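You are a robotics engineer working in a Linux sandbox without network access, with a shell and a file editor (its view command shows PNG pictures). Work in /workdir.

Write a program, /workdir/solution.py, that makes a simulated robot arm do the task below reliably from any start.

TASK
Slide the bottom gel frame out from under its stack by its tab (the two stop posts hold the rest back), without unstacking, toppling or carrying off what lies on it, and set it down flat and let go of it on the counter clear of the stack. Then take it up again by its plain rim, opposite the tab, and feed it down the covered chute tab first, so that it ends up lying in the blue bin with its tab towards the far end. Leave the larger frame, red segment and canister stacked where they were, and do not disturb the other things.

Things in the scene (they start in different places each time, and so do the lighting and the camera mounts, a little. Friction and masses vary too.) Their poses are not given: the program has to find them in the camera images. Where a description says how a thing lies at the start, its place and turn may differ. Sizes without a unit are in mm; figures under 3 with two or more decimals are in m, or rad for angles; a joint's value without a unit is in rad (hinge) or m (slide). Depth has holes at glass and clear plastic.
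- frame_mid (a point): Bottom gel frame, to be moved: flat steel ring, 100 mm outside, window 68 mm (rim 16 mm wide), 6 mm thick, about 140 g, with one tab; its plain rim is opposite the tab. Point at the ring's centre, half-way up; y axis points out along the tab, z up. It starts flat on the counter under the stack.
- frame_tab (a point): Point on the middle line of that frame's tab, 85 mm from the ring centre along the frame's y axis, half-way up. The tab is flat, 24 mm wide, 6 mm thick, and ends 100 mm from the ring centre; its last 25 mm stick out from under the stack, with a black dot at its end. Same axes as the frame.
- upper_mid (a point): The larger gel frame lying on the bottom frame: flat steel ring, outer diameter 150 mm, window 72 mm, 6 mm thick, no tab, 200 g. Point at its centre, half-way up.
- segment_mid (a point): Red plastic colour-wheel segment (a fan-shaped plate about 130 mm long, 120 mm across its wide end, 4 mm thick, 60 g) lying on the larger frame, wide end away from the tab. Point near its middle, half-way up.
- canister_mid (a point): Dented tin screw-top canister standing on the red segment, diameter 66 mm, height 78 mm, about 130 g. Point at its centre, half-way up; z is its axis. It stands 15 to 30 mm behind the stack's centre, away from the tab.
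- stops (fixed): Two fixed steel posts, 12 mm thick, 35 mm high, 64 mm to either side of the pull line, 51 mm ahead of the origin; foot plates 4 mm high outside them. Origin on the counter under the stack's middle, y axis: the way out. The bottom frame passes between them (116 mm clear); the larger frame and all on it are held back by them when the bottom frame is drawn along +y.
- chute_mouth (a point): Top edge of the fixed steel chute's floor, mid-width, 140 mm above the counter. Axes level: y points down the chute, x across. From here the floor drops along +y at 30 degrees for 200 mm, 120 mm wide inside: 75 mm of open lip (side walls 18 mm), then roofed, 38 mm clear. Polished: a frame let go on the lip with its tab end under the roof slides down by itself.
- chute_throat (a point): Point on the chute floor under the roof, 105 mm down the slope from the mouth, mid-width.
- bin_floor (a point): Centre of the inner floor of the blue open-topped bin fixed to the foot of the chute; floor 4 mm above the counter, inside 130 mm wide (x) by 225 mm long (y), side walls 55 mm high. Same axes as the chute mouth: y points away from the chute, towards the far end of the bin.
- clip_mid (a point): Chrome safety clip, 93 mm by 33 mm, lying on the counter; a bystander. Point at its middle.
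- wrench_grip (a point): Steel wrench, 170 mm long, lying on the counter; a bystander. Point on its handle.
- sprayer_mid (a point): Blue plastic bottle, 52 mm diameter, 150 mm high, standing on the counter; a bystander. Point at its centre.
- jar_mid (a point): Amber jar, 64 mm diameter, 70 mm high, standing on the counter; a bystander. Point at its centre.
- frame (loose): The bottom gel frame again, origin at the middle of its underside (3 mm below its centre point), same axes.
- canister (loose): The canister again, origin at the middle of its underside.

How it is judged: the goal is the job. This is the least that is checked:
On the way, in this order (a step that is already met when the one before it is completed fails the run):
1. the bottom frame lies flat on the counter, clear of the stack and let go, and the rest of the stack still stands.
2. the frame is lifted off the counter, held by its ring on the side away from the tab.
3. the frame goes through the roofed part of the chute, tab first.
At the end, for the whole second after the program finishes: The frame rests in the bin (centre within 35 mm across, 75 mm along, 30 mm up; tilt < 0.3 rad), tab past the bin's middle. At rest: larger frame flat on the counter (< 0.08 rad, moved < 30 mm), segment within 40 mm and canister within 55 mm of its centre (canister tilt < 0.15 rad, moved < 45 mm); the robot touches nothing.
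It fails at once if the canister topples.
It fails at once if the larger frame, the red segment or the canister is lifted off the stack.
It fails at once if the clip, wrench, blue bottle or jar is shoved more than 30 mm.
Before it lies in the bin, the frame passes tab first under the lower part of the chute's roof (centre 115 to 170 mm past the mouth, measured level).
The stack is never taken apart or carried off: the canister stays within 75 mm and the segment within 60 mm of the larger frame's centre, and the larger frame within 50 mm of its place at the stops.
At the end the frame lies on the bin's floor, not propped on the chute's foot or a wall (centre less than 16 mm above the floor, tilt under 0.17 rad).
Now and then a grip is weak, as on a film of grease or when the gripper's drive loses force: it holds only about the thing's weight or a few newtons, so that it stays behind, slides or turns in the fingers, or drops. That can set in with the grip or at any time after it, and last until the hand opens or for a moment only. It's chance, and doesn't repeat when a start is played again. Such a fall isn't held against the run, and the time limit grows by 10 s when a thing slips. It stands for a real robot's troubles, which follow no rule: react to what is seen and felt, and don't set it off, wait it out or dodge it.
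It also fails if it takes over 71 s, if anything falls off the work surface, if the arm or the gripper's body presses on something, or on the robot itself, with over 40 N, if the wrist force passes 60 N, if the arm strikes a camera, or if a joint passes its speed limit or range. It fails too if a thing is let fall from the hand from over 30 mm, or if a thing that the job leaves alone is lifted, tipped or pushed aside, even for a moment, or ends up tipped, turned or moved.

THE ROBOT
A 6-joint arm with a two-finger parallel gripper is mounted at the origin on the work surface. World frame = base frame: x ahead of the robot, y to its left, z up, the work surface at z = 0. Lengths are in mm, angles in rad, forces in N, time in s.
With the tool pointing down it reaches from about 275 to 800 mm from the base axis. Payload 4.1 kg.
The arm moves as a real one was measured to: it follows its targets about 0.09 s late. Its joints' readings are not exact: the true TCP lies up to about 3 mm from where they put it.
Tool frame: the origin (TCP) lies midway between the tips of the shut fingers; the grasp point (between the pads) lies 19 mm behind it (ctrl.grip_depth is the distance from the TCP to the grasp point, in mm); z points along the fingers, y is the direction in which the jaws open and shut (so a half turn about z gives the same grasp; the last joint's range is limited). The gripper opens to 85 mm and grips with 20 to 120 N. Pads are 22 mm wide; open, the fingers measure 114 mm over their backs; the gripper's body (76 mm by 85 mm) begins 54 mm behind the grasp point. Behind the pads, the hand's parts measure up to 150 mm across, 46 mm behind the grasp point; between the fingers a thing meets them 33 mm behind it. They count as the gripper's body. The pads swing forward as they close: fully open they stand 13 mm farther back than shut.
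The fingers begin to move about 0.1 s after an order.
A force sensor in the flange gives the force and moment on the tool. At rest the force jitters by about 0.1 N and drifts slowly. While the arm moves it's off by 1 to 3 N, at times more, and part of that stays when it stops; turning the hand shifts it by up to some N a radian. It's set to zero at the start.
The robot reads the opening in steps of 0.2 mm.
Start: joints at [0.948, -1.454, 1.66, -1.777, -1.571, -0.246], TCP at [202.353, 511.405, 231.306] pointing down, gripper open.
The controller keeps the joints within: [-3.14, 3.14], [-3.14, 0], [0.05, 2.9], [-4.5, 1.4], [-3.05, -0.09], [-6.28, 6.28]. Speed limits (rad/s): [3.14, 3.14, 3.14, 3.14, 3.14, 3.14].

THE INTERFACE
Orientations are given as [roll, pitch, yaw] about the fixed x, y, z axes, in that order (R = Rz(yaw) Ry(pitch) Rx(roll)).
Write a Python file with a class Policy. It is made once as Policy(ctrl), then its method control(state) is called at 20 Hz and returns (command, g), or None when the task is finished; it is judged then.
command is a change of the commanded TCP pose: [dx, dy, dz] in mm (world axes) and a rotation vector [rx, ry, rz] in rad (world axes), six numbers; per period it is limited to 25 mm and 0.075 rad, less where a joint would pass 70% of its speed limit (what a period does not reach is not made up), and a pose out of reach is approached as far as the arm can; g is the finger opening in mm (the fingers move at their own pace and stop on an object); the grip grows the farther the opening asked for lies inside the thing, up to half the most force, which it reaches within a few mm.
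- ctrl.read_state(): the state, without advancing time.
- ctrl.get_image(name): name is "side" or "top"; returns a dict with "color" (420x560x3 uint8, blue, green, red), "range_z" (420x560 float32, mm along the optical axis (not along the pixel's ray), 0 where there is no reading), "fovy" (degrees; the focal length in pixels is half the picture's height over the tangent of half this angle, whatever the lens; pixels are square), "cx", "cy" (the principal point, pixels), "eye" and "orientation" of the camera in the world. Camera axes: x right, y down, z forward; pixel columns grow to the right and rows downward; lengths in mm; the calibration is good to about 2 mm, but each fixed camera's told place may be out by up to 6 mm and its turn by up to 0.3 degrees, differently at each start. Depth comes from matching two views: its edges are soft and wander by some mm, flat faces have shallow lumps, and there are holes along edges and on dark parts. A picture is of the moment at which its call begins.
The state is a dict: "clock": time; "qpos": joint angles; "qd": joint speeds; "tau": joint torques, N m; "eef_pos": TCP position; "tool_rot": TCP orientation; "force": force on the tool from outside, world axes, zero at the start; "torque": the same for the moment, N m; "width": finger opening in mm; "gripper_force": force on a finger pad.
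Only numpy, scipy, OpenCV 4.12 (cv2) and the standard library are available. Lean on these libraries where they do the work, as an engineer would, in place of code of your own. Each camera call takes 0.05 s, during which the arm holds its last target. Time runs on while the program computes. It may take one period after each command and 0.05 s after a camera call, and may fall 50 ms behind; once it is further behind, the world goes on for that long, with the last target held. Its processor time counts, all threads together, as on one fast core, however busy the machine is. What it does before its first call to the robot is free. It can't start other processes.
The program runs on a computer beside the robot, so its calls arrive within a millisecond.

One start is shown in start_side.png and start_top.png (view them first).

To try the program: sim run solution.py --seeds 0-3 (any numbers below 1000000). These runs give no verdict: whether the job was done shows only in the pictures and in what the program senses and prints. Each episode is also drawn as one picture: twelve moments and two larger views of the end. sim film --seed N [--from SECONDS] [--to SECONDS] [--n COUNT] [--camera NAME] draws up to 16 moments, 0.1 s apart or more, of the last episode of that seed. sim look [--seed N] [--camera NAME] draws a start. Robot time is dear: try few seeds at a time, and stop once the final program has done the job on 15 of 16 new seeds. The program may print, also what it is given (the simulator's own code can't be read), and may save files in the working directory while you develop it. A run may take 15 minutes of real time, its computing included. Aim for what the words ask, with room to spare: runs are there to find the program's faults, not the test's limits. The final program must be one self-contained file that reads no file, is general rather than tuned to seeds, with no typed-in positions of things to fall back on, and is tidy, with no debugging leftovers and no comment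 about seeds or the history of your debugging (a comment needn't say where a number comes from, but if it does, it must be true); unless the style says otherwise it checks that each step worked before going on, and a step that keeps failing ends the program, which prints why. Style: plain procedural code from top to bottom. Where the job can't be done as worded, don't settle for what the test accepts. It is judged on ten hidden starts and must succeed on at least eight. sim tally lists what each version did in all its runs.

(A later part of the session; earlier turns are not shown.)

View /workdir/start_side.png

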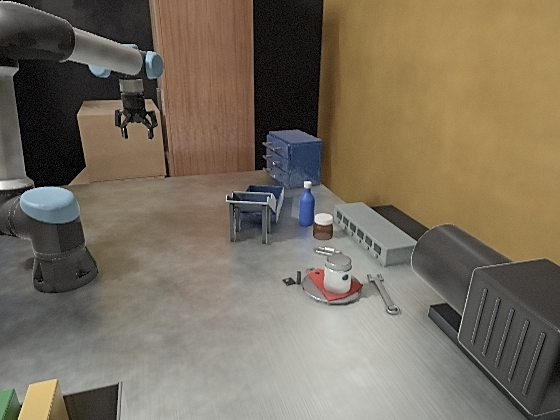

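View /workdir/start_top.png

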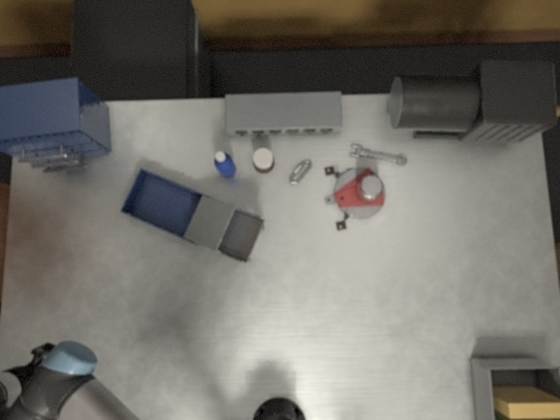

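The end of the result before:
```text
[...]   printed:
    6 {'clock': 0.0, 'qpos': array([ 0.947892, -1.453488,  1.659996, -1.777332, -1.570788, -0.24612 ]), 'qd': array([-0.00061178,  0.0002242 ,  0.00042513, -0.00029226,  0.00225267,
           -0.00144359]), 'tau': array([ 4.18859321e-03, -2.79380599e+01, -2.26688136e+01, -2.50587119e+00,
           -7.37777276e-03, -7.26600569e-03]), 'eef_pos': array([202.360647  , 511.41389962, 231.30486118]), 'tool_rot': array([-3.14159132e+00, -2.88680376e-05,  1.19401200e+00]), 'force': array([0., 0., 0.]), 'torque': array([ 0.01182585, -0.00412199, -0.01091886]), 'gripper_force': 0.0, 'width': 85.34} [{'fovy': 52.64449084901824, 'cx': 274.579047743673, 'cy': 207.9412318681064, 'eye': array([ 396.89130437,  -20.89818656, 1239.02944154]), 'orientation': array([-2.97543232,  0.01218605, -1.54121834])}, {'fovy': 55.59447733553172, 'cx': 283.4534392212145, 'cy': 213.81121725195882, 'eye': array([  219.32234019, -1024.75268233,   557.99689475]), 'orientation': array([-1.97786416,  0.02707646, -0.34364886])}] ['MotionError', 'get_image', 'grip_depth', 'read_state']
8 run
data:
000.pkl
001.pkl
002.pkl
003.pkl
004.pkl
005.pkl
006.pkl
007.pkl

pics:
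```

```bash
cd /workdir; cat > lib.py <<'E'
import numpy as np, pickle, cv2
from scipy.spatial.transform import Rotation as Rot
def load(n): return pickle.load(open('/workdir/data/%03d.pkl'%n,'rb'))
def cam(im):
    f=210/np.tan(np.radians(im['fovy'])/2)
    return f,Rot.from_euler('xyz',im['orientation']).as_matrix(),np.array(im['eye'])
def cloud(im,z=None):
    f,R,e=cam(im); z=im['range_z'] if z is None else z
    v,u=np.mgrid[:420,:560]
    P=np.stack([(u-im['cx'])/f*z,(v-im['cy'])/f*z,z],-1)@R.T+e
    P[z==0]=np.nan
    return P
def proj(im,P):
    f,R,e=cam(im); q=(np.asarray(P,float)-e)@R
    return np.stack([q[...,0]/q[...,2]*f+im['cx'],q[...,1]/q[...,2]*f+im['cy']],-1)
def avg(ims):
    c=np.mean([i['color'] for i in ims],0)
    Z=np.array([i['range_z'] for i in ims]); n=(Z>0).sum(0)
    return c,np.where(n>=len(ims)/2,Z.sum(0)/np.maximum(n,1),0)
E
cat > v.py <<'E'
from lib import *
T=[]
for n in range(8):
    d=load(n); c,z=avg(d['top'])
    T.append(cv2.resize(c[90:330,80:480].astype(np.uint8),None,fx=2,fy=2,interpolation=cv2.INTER_CUBIC))
cv2.imwrite('a.png',np.vstack([np.hstack(T[i:i+2]) for i in range(0,8,2)]))
d=load(3);O=[]
for nm,sl in(('top',np.s_[120:290,110:430]),('side',np.s_[160:330,160:480])):
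    c,z=avg(d[nm]); P=cloud(d[nm][0],z); P1=cloud(d[nm][0])
    for h in (None,np.nan_to_num(P[...,2],nan=-50),):
        im=c.astype(np.uint8) if h is None else cv2.applyColorMap(np.clip((h+10)*5,0,255).astype(np.uint8),cv2.COLORMAP_TURBO)
        O.append(cv2.resize(im[sl],None,fx=3,fy=3,interpolation=cv2.INTER_CUBIC if h is None else 0))
cv2.imwrite('b.png',np.vstack([np.hstack(O[:2]),np.hstack(O[2:])]))
E
python3 v.py
```

View /workdir/a.png

View /workdir/b.png

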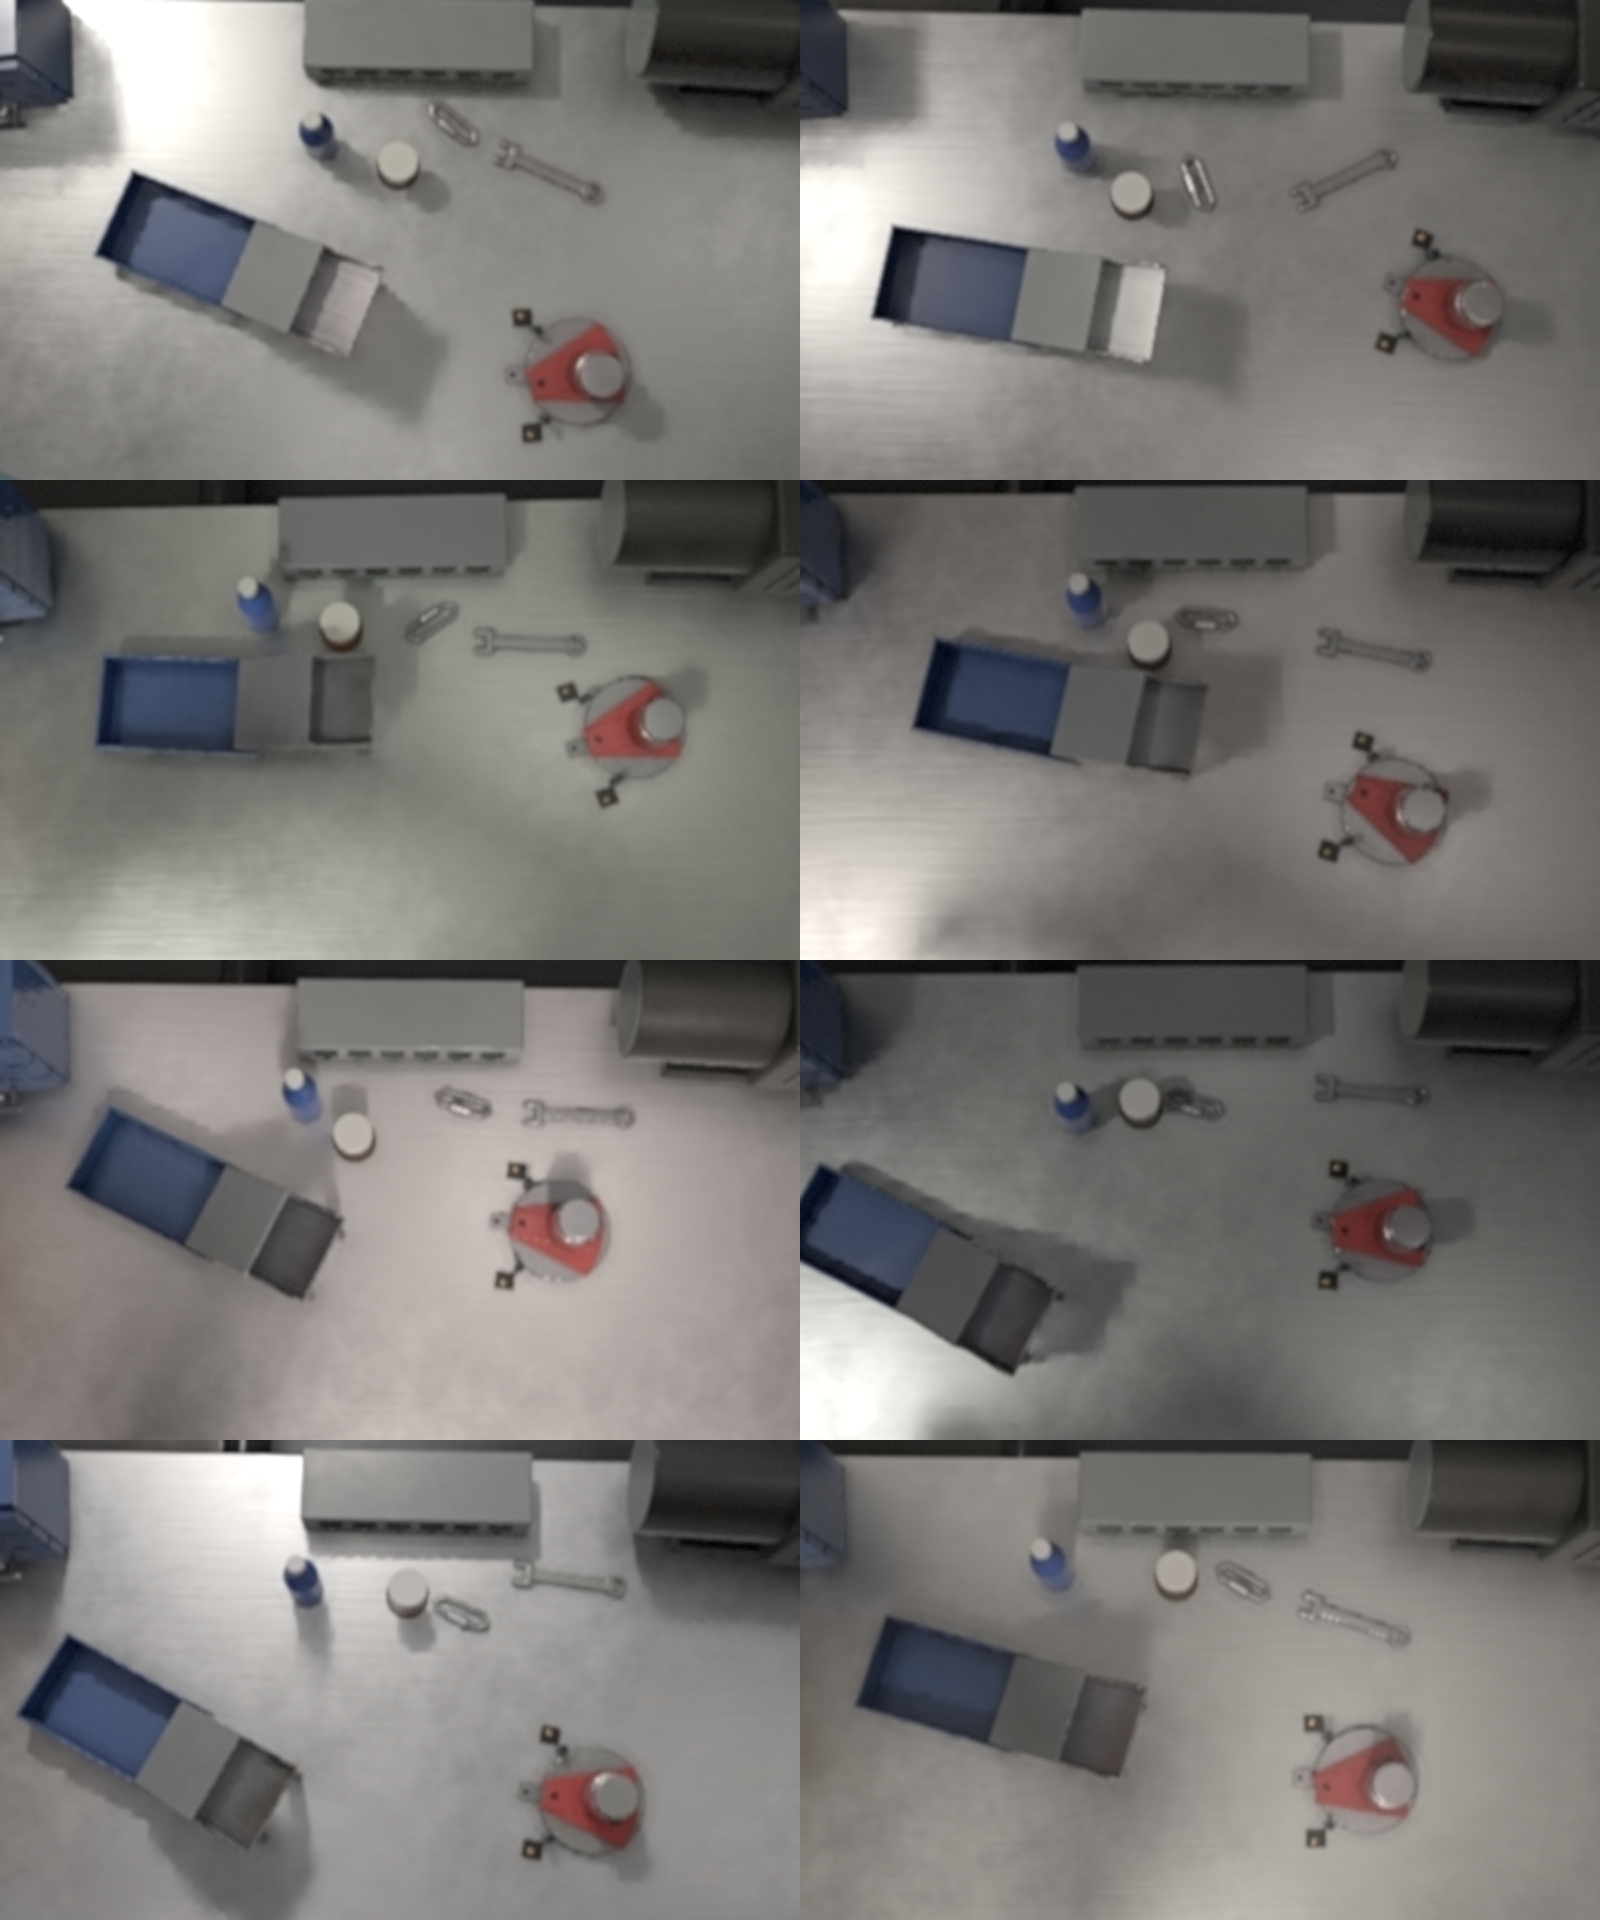

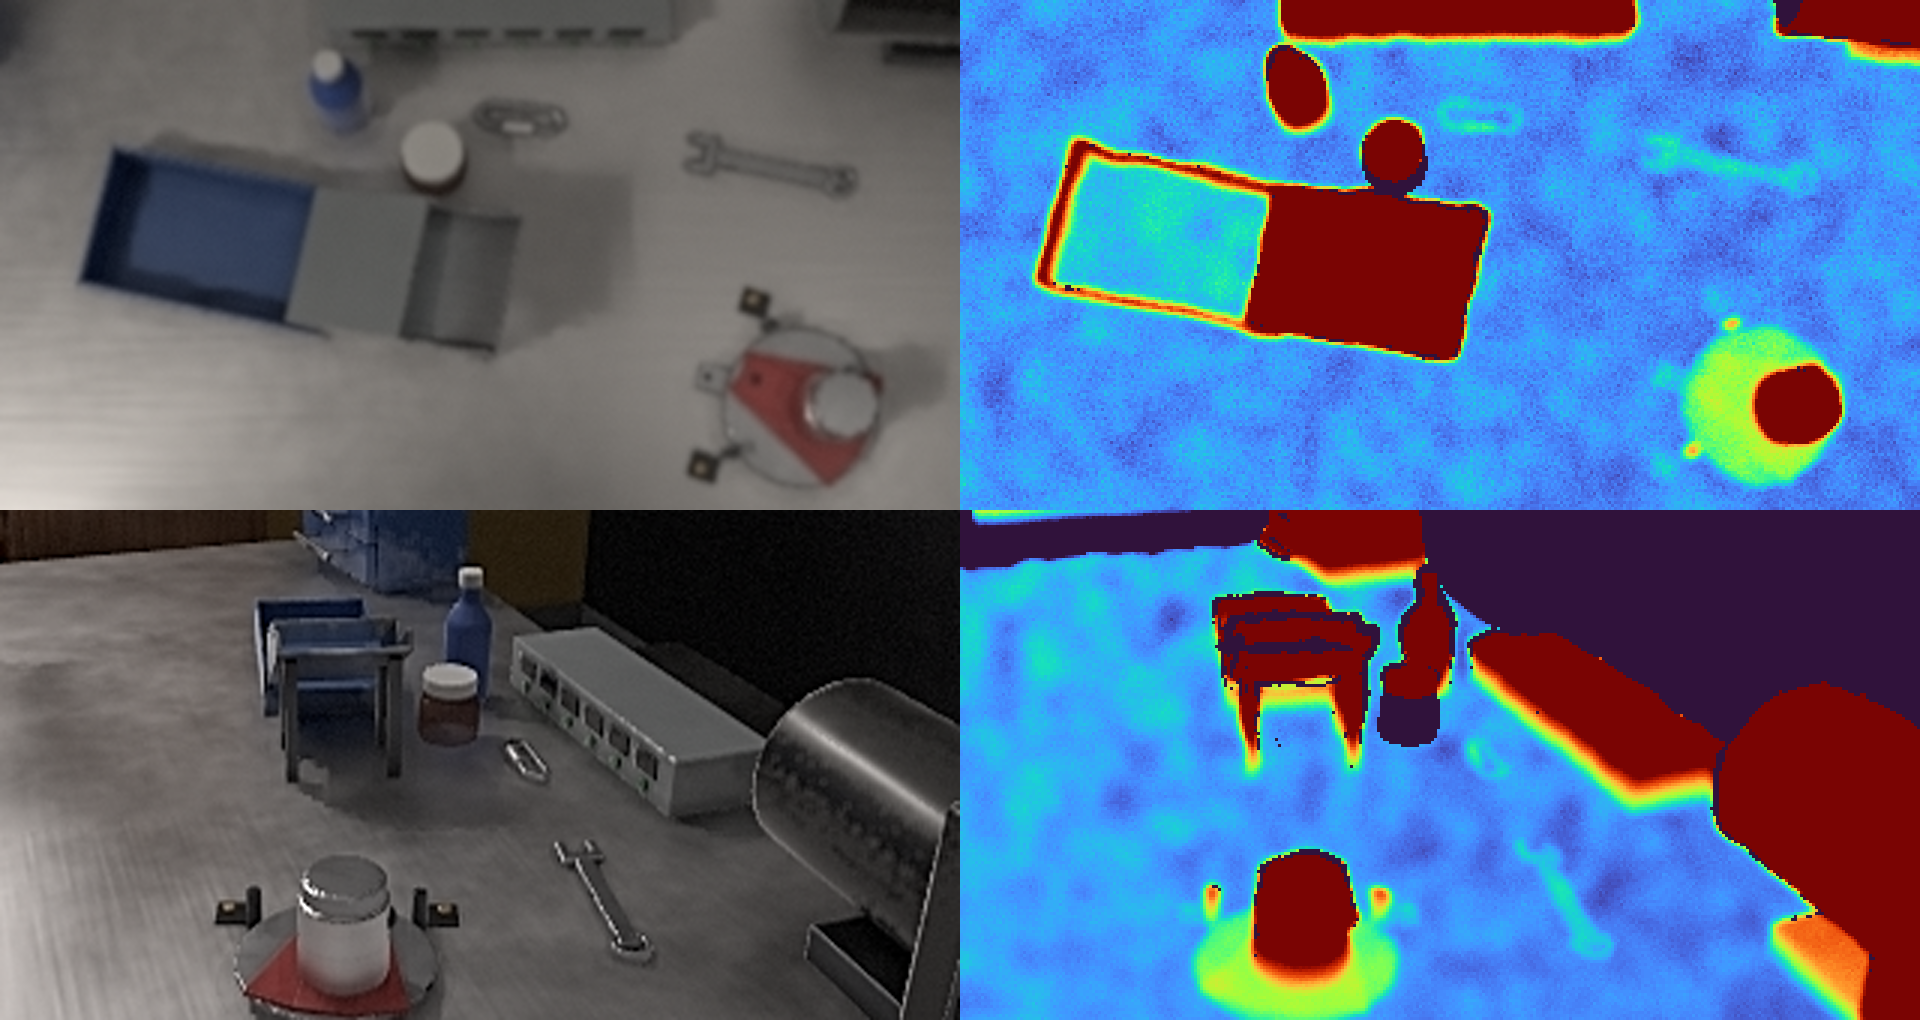

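```bash
cd /workdir; cat > v.py <<'E'
from lib import *
T=[];H=[]
for n in range(8):
    d=load(n); im=d['top'][0]; c,z=avg(d['top']); P=cloud(im,z)
    m=(abs(P[...,2])<20)&(P[...,0]>100)&(P[...,0]<800)&(abs(P[...,1])<600)
    Q=P[m]; k=np.ones(len(Q),bool)
    A=np.c_[Q[:,:2]-[450,0],np.ones(len(Q))]
    for i in range(5):
        p=np.linalg.lstsq(A[k],Q[k,2],rcond=None)[0]; r=Q[:,2]-A@p; k=abs(r)<2.5*r[k].std()
    z0,z1=d['top'][0]['range_z'],d['top'][5]['range_z']
    dd=(z0-z1)*((z0>0)&(z1>0))
    print(n,np.degrees(p[:2]).round(3),p[2].round(1),r[k].std().round(2),dd[m].std().round(2),cv2.GaussianBlur(dd,(0,0),3)[m].std().round(2), (d['top'][0]['color'].astype(float)-d['top'][5]['color'])[m].std())
    h=P[...,2]-(P[...,0]-450)*p[0]-P[...,1]*p[1]-p[2]
    H.append(cv2.applyColorMap(np.clip(np.nan_to_num(h,nan=-50)*16+100,0,255).astype(np.uint8),cv2.COLORMAP_TURBO))
    b,g,rr=c.transpose(2,0,1)
    red=(rr>1.6*g)&(rr>50)&(abs(h-16)<10)
    ctr=np.median(P[red],0); print(ctr)
    X,Y=np.meshgrid(ctr[0]+np.arange(120,-120,-.5),ctr[1]+np.arange(140,-100,-.5),indexing='ij')
    uv=proj(im,np.stack([X,Y,0*X+5+p[2]],-1)).astype(np.float32)
    T.append(np.clip(cv2.remap(c.astype(np.float32),uv[...,0],uv[...,1],cv2.INTER_CUBIC)*1.4,0,255).astype(np.uint8))
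cv2.imwrite('a.png',np.vstack([np.hstack(T[i:i+4]) for i in range(0,8,4)]))
cv2.imwrite('b.png',np.vstack([np.hstack(H[i:i+3]) for i in range(0,6,3)]))
E
python3 v.py
```

View /workdir/a.png

View /workdir/b.png

```text
0 [ 0.004 -0.184] 6.3 1.61 3.75 1.12 1.8409684326034728
[ 393.00343341 -251.60823191   23.17763317]
1 [0.196 0.029] 2.9 1.62 3.79 1.15 1.8938253104032232
[ 507.28974795 -393.62524911   18.71444312]
2 [-0.054  0.304] -3.6 1.65 3.85 1.17 1.8852334459735742
[ 568.77767596 -352.04919036   11.29075863]
3 [-0.025  0.095] -0.4 1.53 3.72 1.14 2.0666288873775613
[ 470.70629709 -299.08496847   15.95383549]
4 [-0.078  0.012] 0.1 1.61 3.84 1.19 1.7039059361645004
[ 545.82194704 -232.71403455   16.20288842]
5 [-0.005  0.033] -3.5 1.59 3.79 1.18 2.2364777938365377
[ 544.01610648 -282.95922296   12.56791504]
6 [ 0.216 -0.052] -0.7 1.58 3.72 1.12 1.843364181407191
[ 418.26678126 -271.53041513   14.01009176]
7 [ 0.09  -0.252] -1.9 1.57 3.76 1.12 1.8253502058129556
[ 455.45483036 -255.20392132   15.58282099]
```

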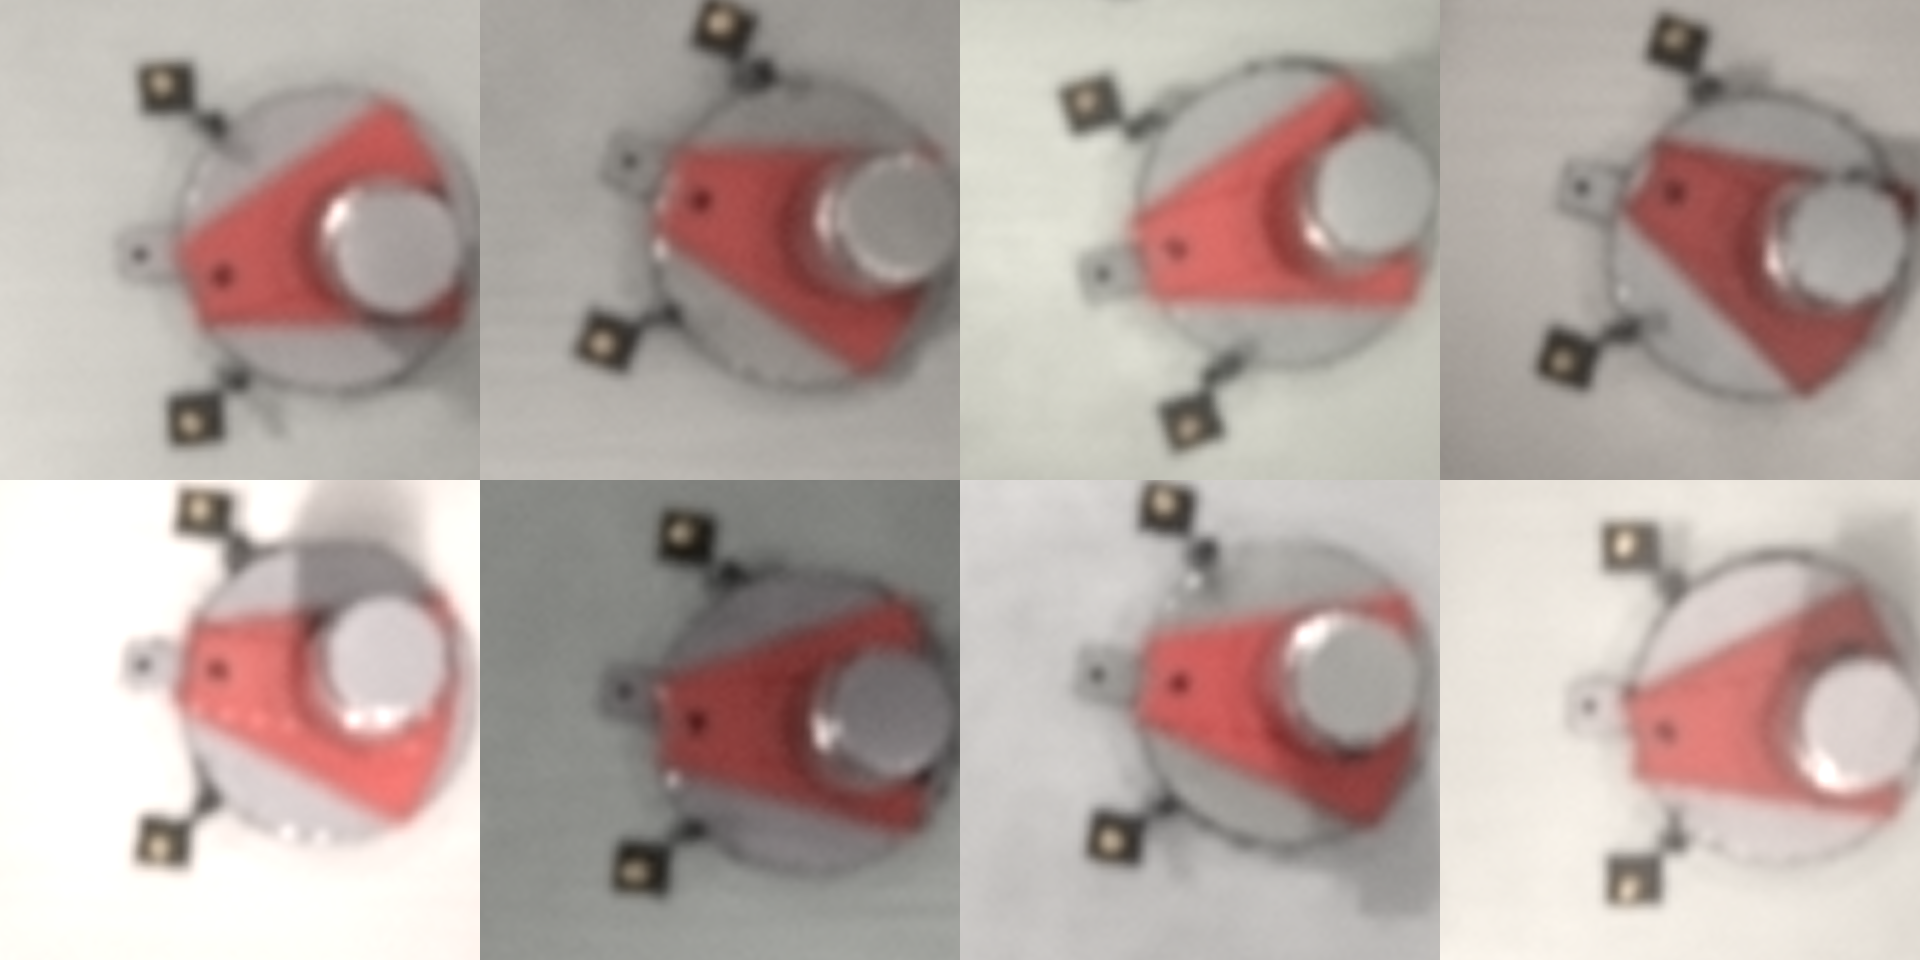

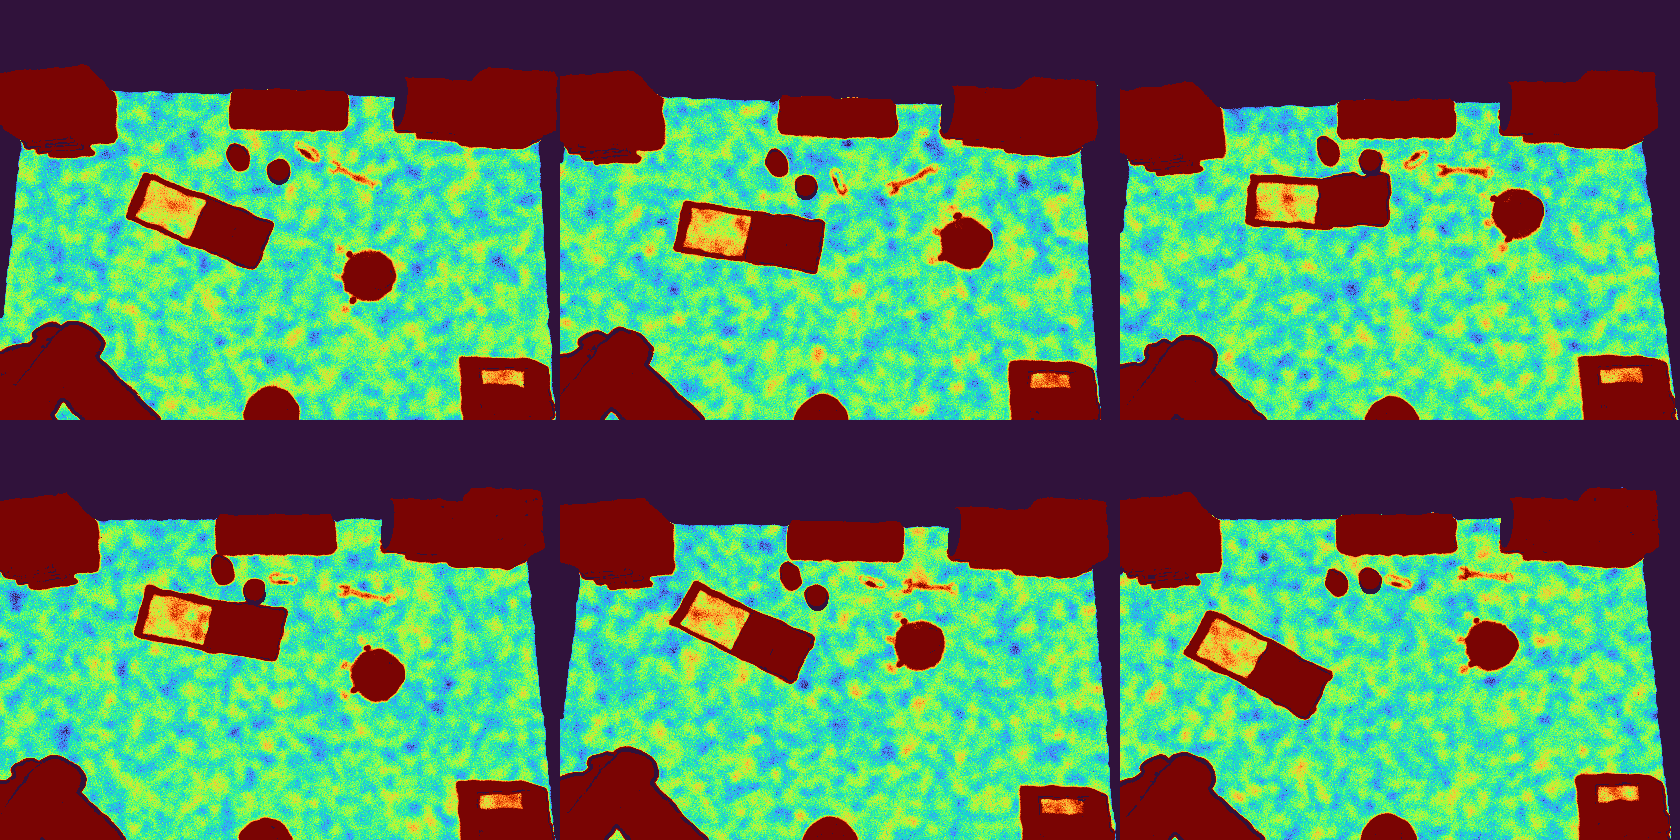

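```bash
cd /workdir; cat >> lib.py <<'E'
def level(im,z):
    P=cloud(im,z); m=(abs(P[...,2])<20)&(P[...,0]>100)&(P[...,0]<800)&(abs(P[...,1])<600)
    Q=P[m]; k=np.ones(len(Q),bool); e=np.array(im['eye'])
    A=np.c_[Q[:,:2]-e[:2],np.ones(len(Q))]
    for i in range(5):
        p=np.linalg.lstsq(A[k],Q[k,2],rcond=None)[0]; r=Q[:,2]-A@p; k=abs(r)<2.5*r[k].std()
    R=Rot.from_rotvec([-p[1],p[0],0])*Rot.from_euler('xyz',im['orientation'])
    return dict(im,eye=e-[0,0,p[2]],orientation=R.as_euler('xyz'))
E
cat > v.py <<'E'
from lib import *
from scipy import ndimage as ni
T=[]
for n in (0,2,5,6):
    d=load(n); c,z=avg(d['top']); im=level(d['top'][0],z); P=cloud(im,z); h=np.nan_to_num(P[...,2])
    b,g,r=c.transpose(2,0,1)
    blue=(b>1.3*r+3)&(h<12)&(h>-3)&(z>0)
    L,_=ni.label(blue); bi=L==np.argmax(np.bincount(L.ravel())[1:])+1
    ctr=P[bi].mean(0)
    L,_=ni.label(h>25); near=ni.binary_dilation(bi,iterations=5)
    k=np.argmax(np.bincount(L[near])[1:])+1
    Q=P[(L==k)&(h>70)&(h<160)]; dv=np.median(Q,0)[:2]-ctr[:2]; dv/=np.linalg.norm(dv); ay=-dv; ax=np.array([ay[1],-ay[0]])
    Q=P[z>0]; x=(Q[:,:2]-ctr[:2])@ax; y=(Q[:,:2]-ctr[:2])@ay
    im1=np.zeros((400,1100,3),np.uint8); im2=np.zeros((400,1100,3),np.uint8)
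    m=(abs(x)<95)&(y>-380)&(y<160)
    for xx,yy,zz in zip(x[m],y[m],Q[m,2]):
        if abs(xx)<50: cv2.circle(im1,(int((yy+380)*2),int(380-zz*2)),0,(255,255,255))
        elif abs(xx)<75: cv2.circle(im1,(int((yy+380)*2),int(380-zz*2)),0,(0,0,255))
    o=np.argsort(Q[m,2]); col=c[z>0][m][o]
    for xx,yy,zz,cc in zip(x[m][o],y[m][o],Q[m,2][o],col):
        cv2.circle(im2,(int((yy+380)*2),int(200+xx*2)),2,cv2.applyColorMap(np.uint8([[np.clip(zz*1.5,0,255)]]),cv2.COLORMAP_TURBO)[0,0].tolist(),-1)
    T.append(np.hstack([im1,im2]))
cv2.imwrite('a.png',np.vstack(T))
E
python3 v.py; sim look --seed 6 --camera side
```

View /workdir/a.png

```text
picture: /workdir/pics/look_1.png
```

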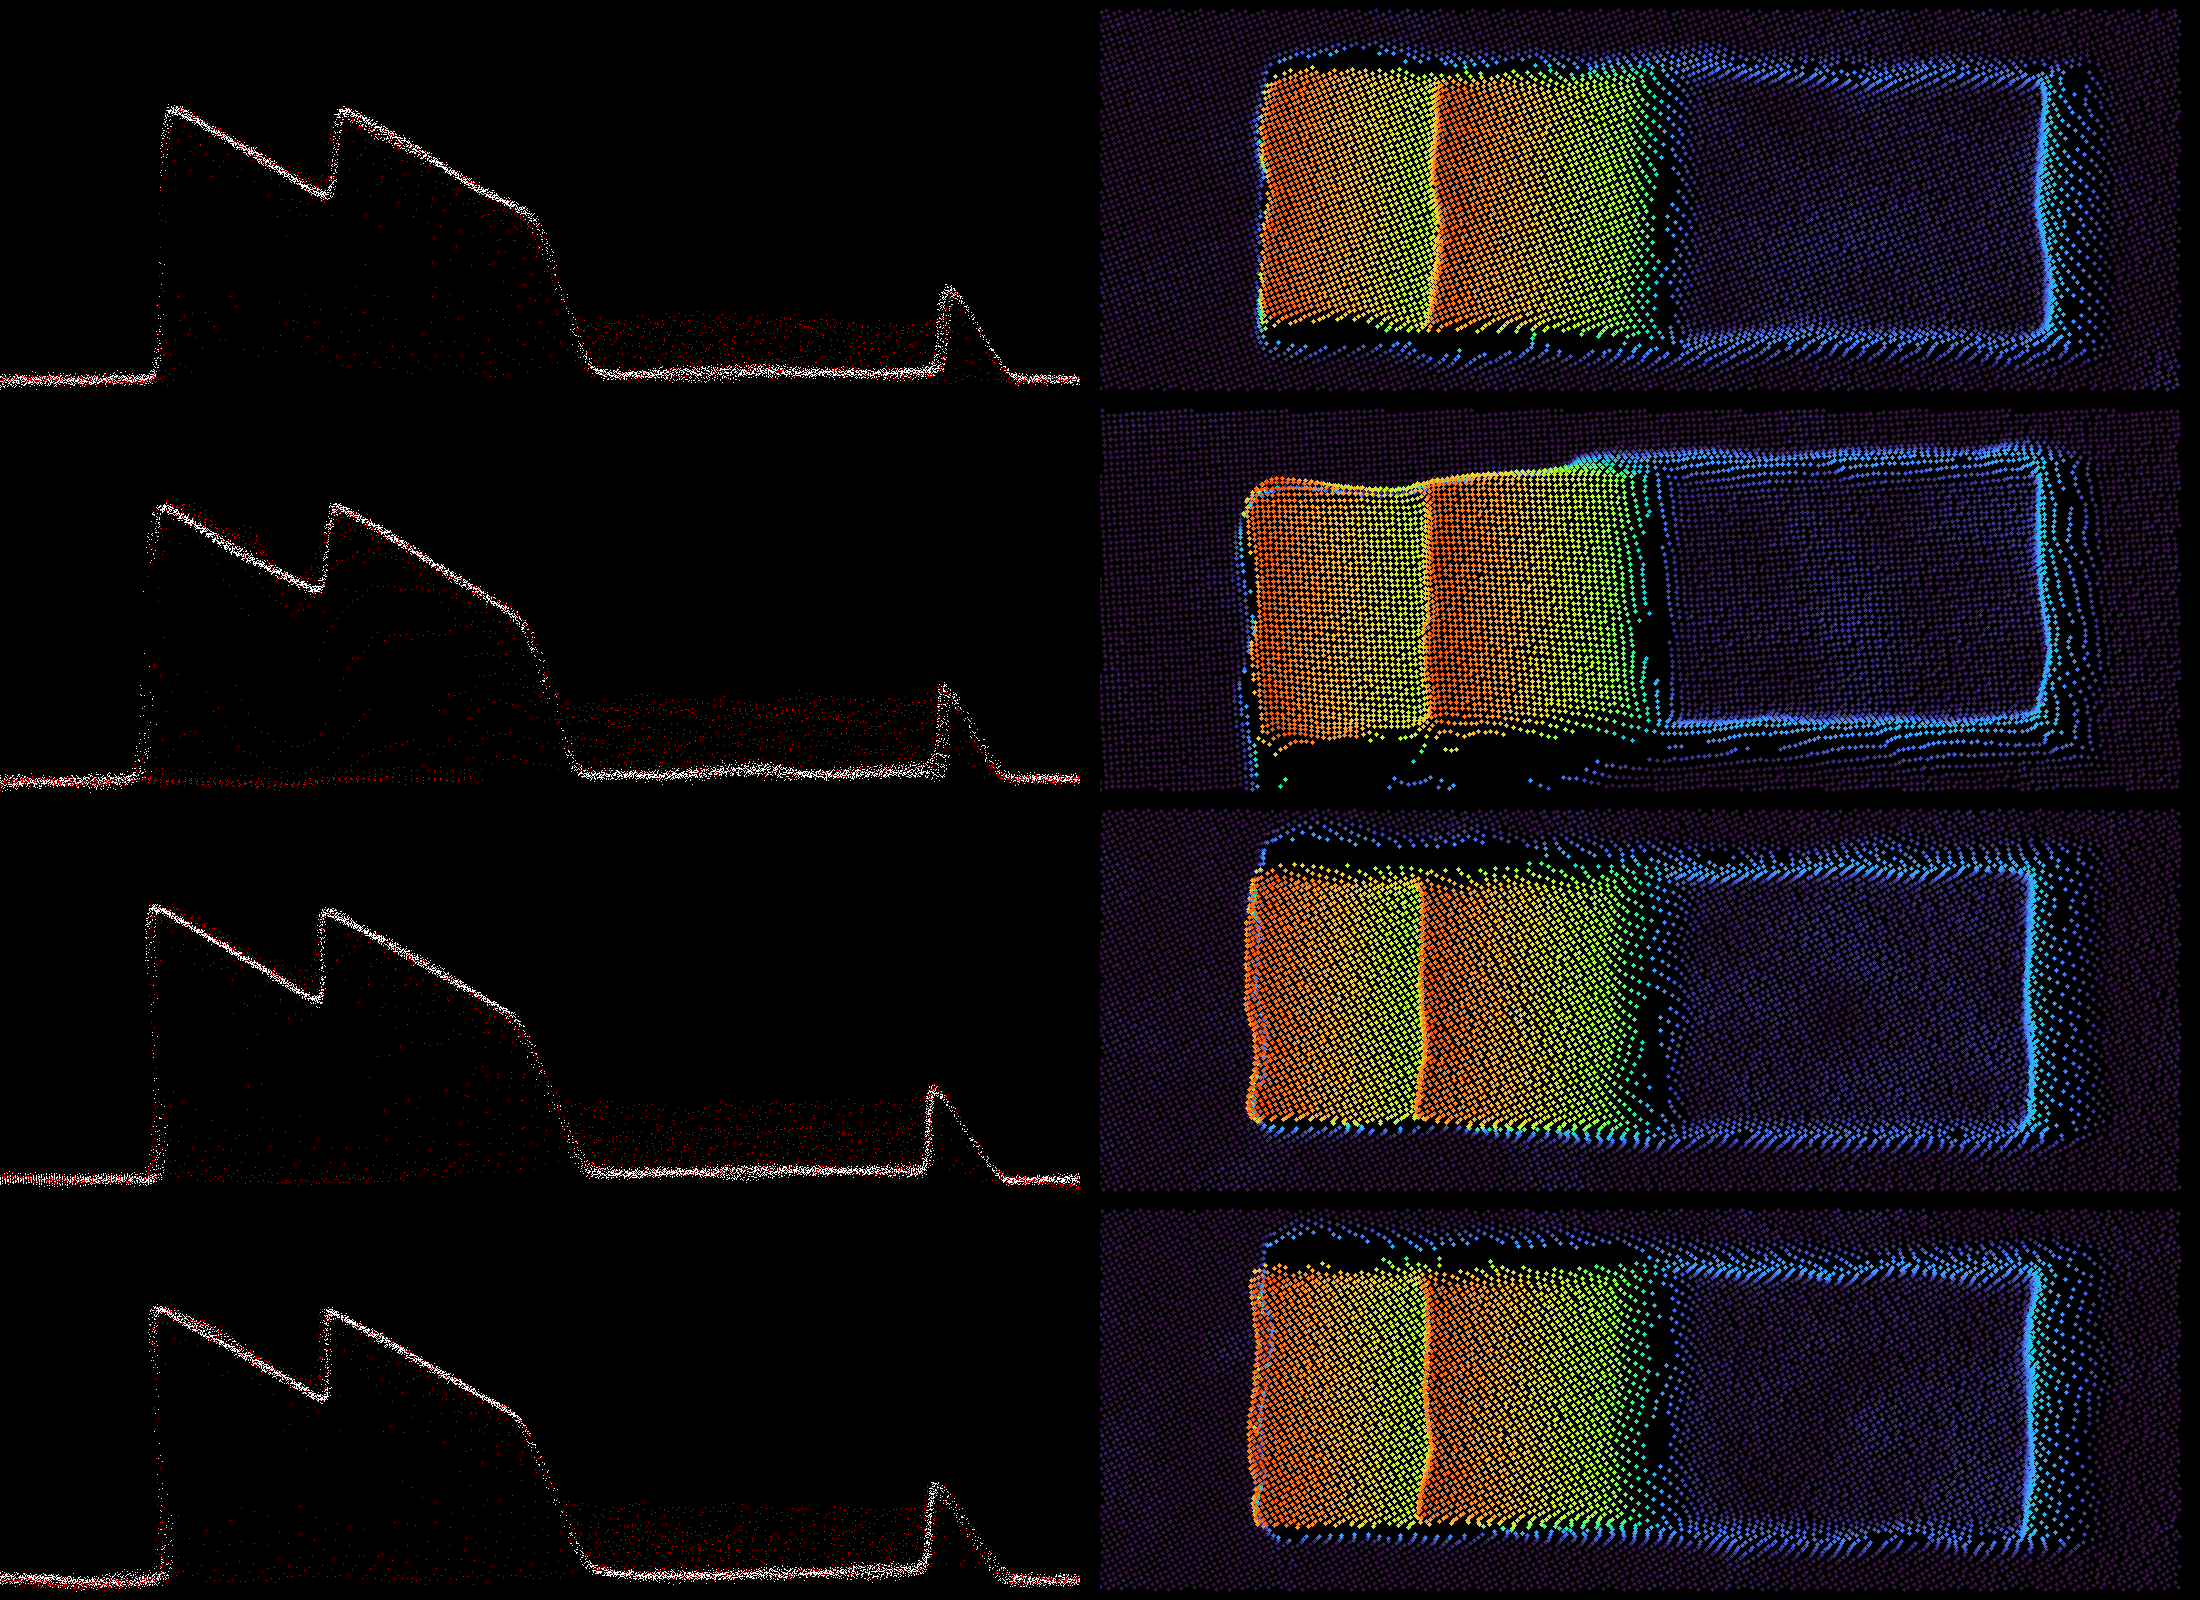

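```bash
cd /workdir; cat > v.py <<'E'
from lib import *
from scipy import ndimage as ni
T=[];t30=np.tan(np.pi/6)
for n in range(8):
    d=load(n); c,z=avg(d['top']); im=level(d['top'][0],z); P=cloud(im,z); h=np.nan_to_num(P[...,2])
    b,g,r=c.transpose(2,0,1)
    blue=(b>1.3*r+3)&(h<12)&(h>-3)&(z>0)
    L,_=ni.label(blue); bi=L==np.argmax(np.bincount(L.ravel())[1:])+1
    ctr=P[bi].mean(0)
    L,_=ni.label(ni.binary_opening(h>80,iterations=2)); near=ni.binary_dilation(bi,iterations=12)
    k=np.argmax(np.bincount(L[near])[1:])+1
    Q=P[(L==k)]; m=Q.mean(0)[:2]; dv=m-ctr[:2]; dv/=np.linalg.norm(dv); ay=-dv; ax=np.array([ay[1],-ay[0]])
    x=(Q[:,:2]-m)@ax; y=(Q[:,:2]-m)@ay
    lip=(abs(x)<45)&(y>-75)&(y<-25); roof=(abs(x)<45)&(y>10)&(y<75)
    y0=np.median(y[lip]-(140-Q[lip,2])/t30); print(n,m,y0,np.median(Q[roof,2]-140+(y[roof]-y0)*t30)*.866, np.degrees(np.arctan2(ay[1],ay[0])))
    o=m+ay*y0
    X,Y=np.meshgrid(np.arange(-100,100,.5),np.arange(-30,450,.5),indexing='ij')
    Z=np.where(Y<85,140-np.clip(Y,0,None)*t30+20,np.where(Y<190,187.3-Y*t30,57))
    W=np.dstack([o+X[...,None]*ax+Y[...,None]*ay,Z]); uv=proj(im,W).astype(np.float32)
    t=np.clip(cv2.remap(c.astype(np.float32),uv[...,0],uv[...,1],cv2.INTER_CUBIC)*1.6,0,255).astype(np.uint8)
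    for xx in(-68,-63,63,68): t[int((xx+100)*2),::10]=(0,255,255)
    for yy in(0,85,190,390,400): t[::10,int((yy+30)*2)]=(0,255,255)
    T.append(t)
cv2.imwrite('a.png',np.vstack([np.hstack(T[i:i+2]) for i in range(0,8,2)]))
E
python3 v.py
```

View /workdir/a.png

```text
0 [498.46200436 117.21768648] -89.52584312615859 41.899979609612664 70.03617185708684
1 [495.86429727 107.19267687] -87.72505457685068 41.57559198505 83.22386280881067
2 [612.62997546  92.88143796] -88.5706192807701 43.6964754821931 85.23826430998662
3 [587.84680021  48.09463701] -89.33875682958538 41.793177612514924 76.93633610285353
4 [541.26507287 159.05007226] -88.57990985164366 40.67298934548218 64.98404903076434
5 [444.40935404 260.31905348] -87.9540676316158 42.17754870161174 62.67672101101341
6 [439.55820352 223.26056185] -87.52792712558283 41.43991602405073 62.65813711962941
7 [536.57354237 137.90269684] -89.97072547396849 42.14712654880809 72.75113460807839
```

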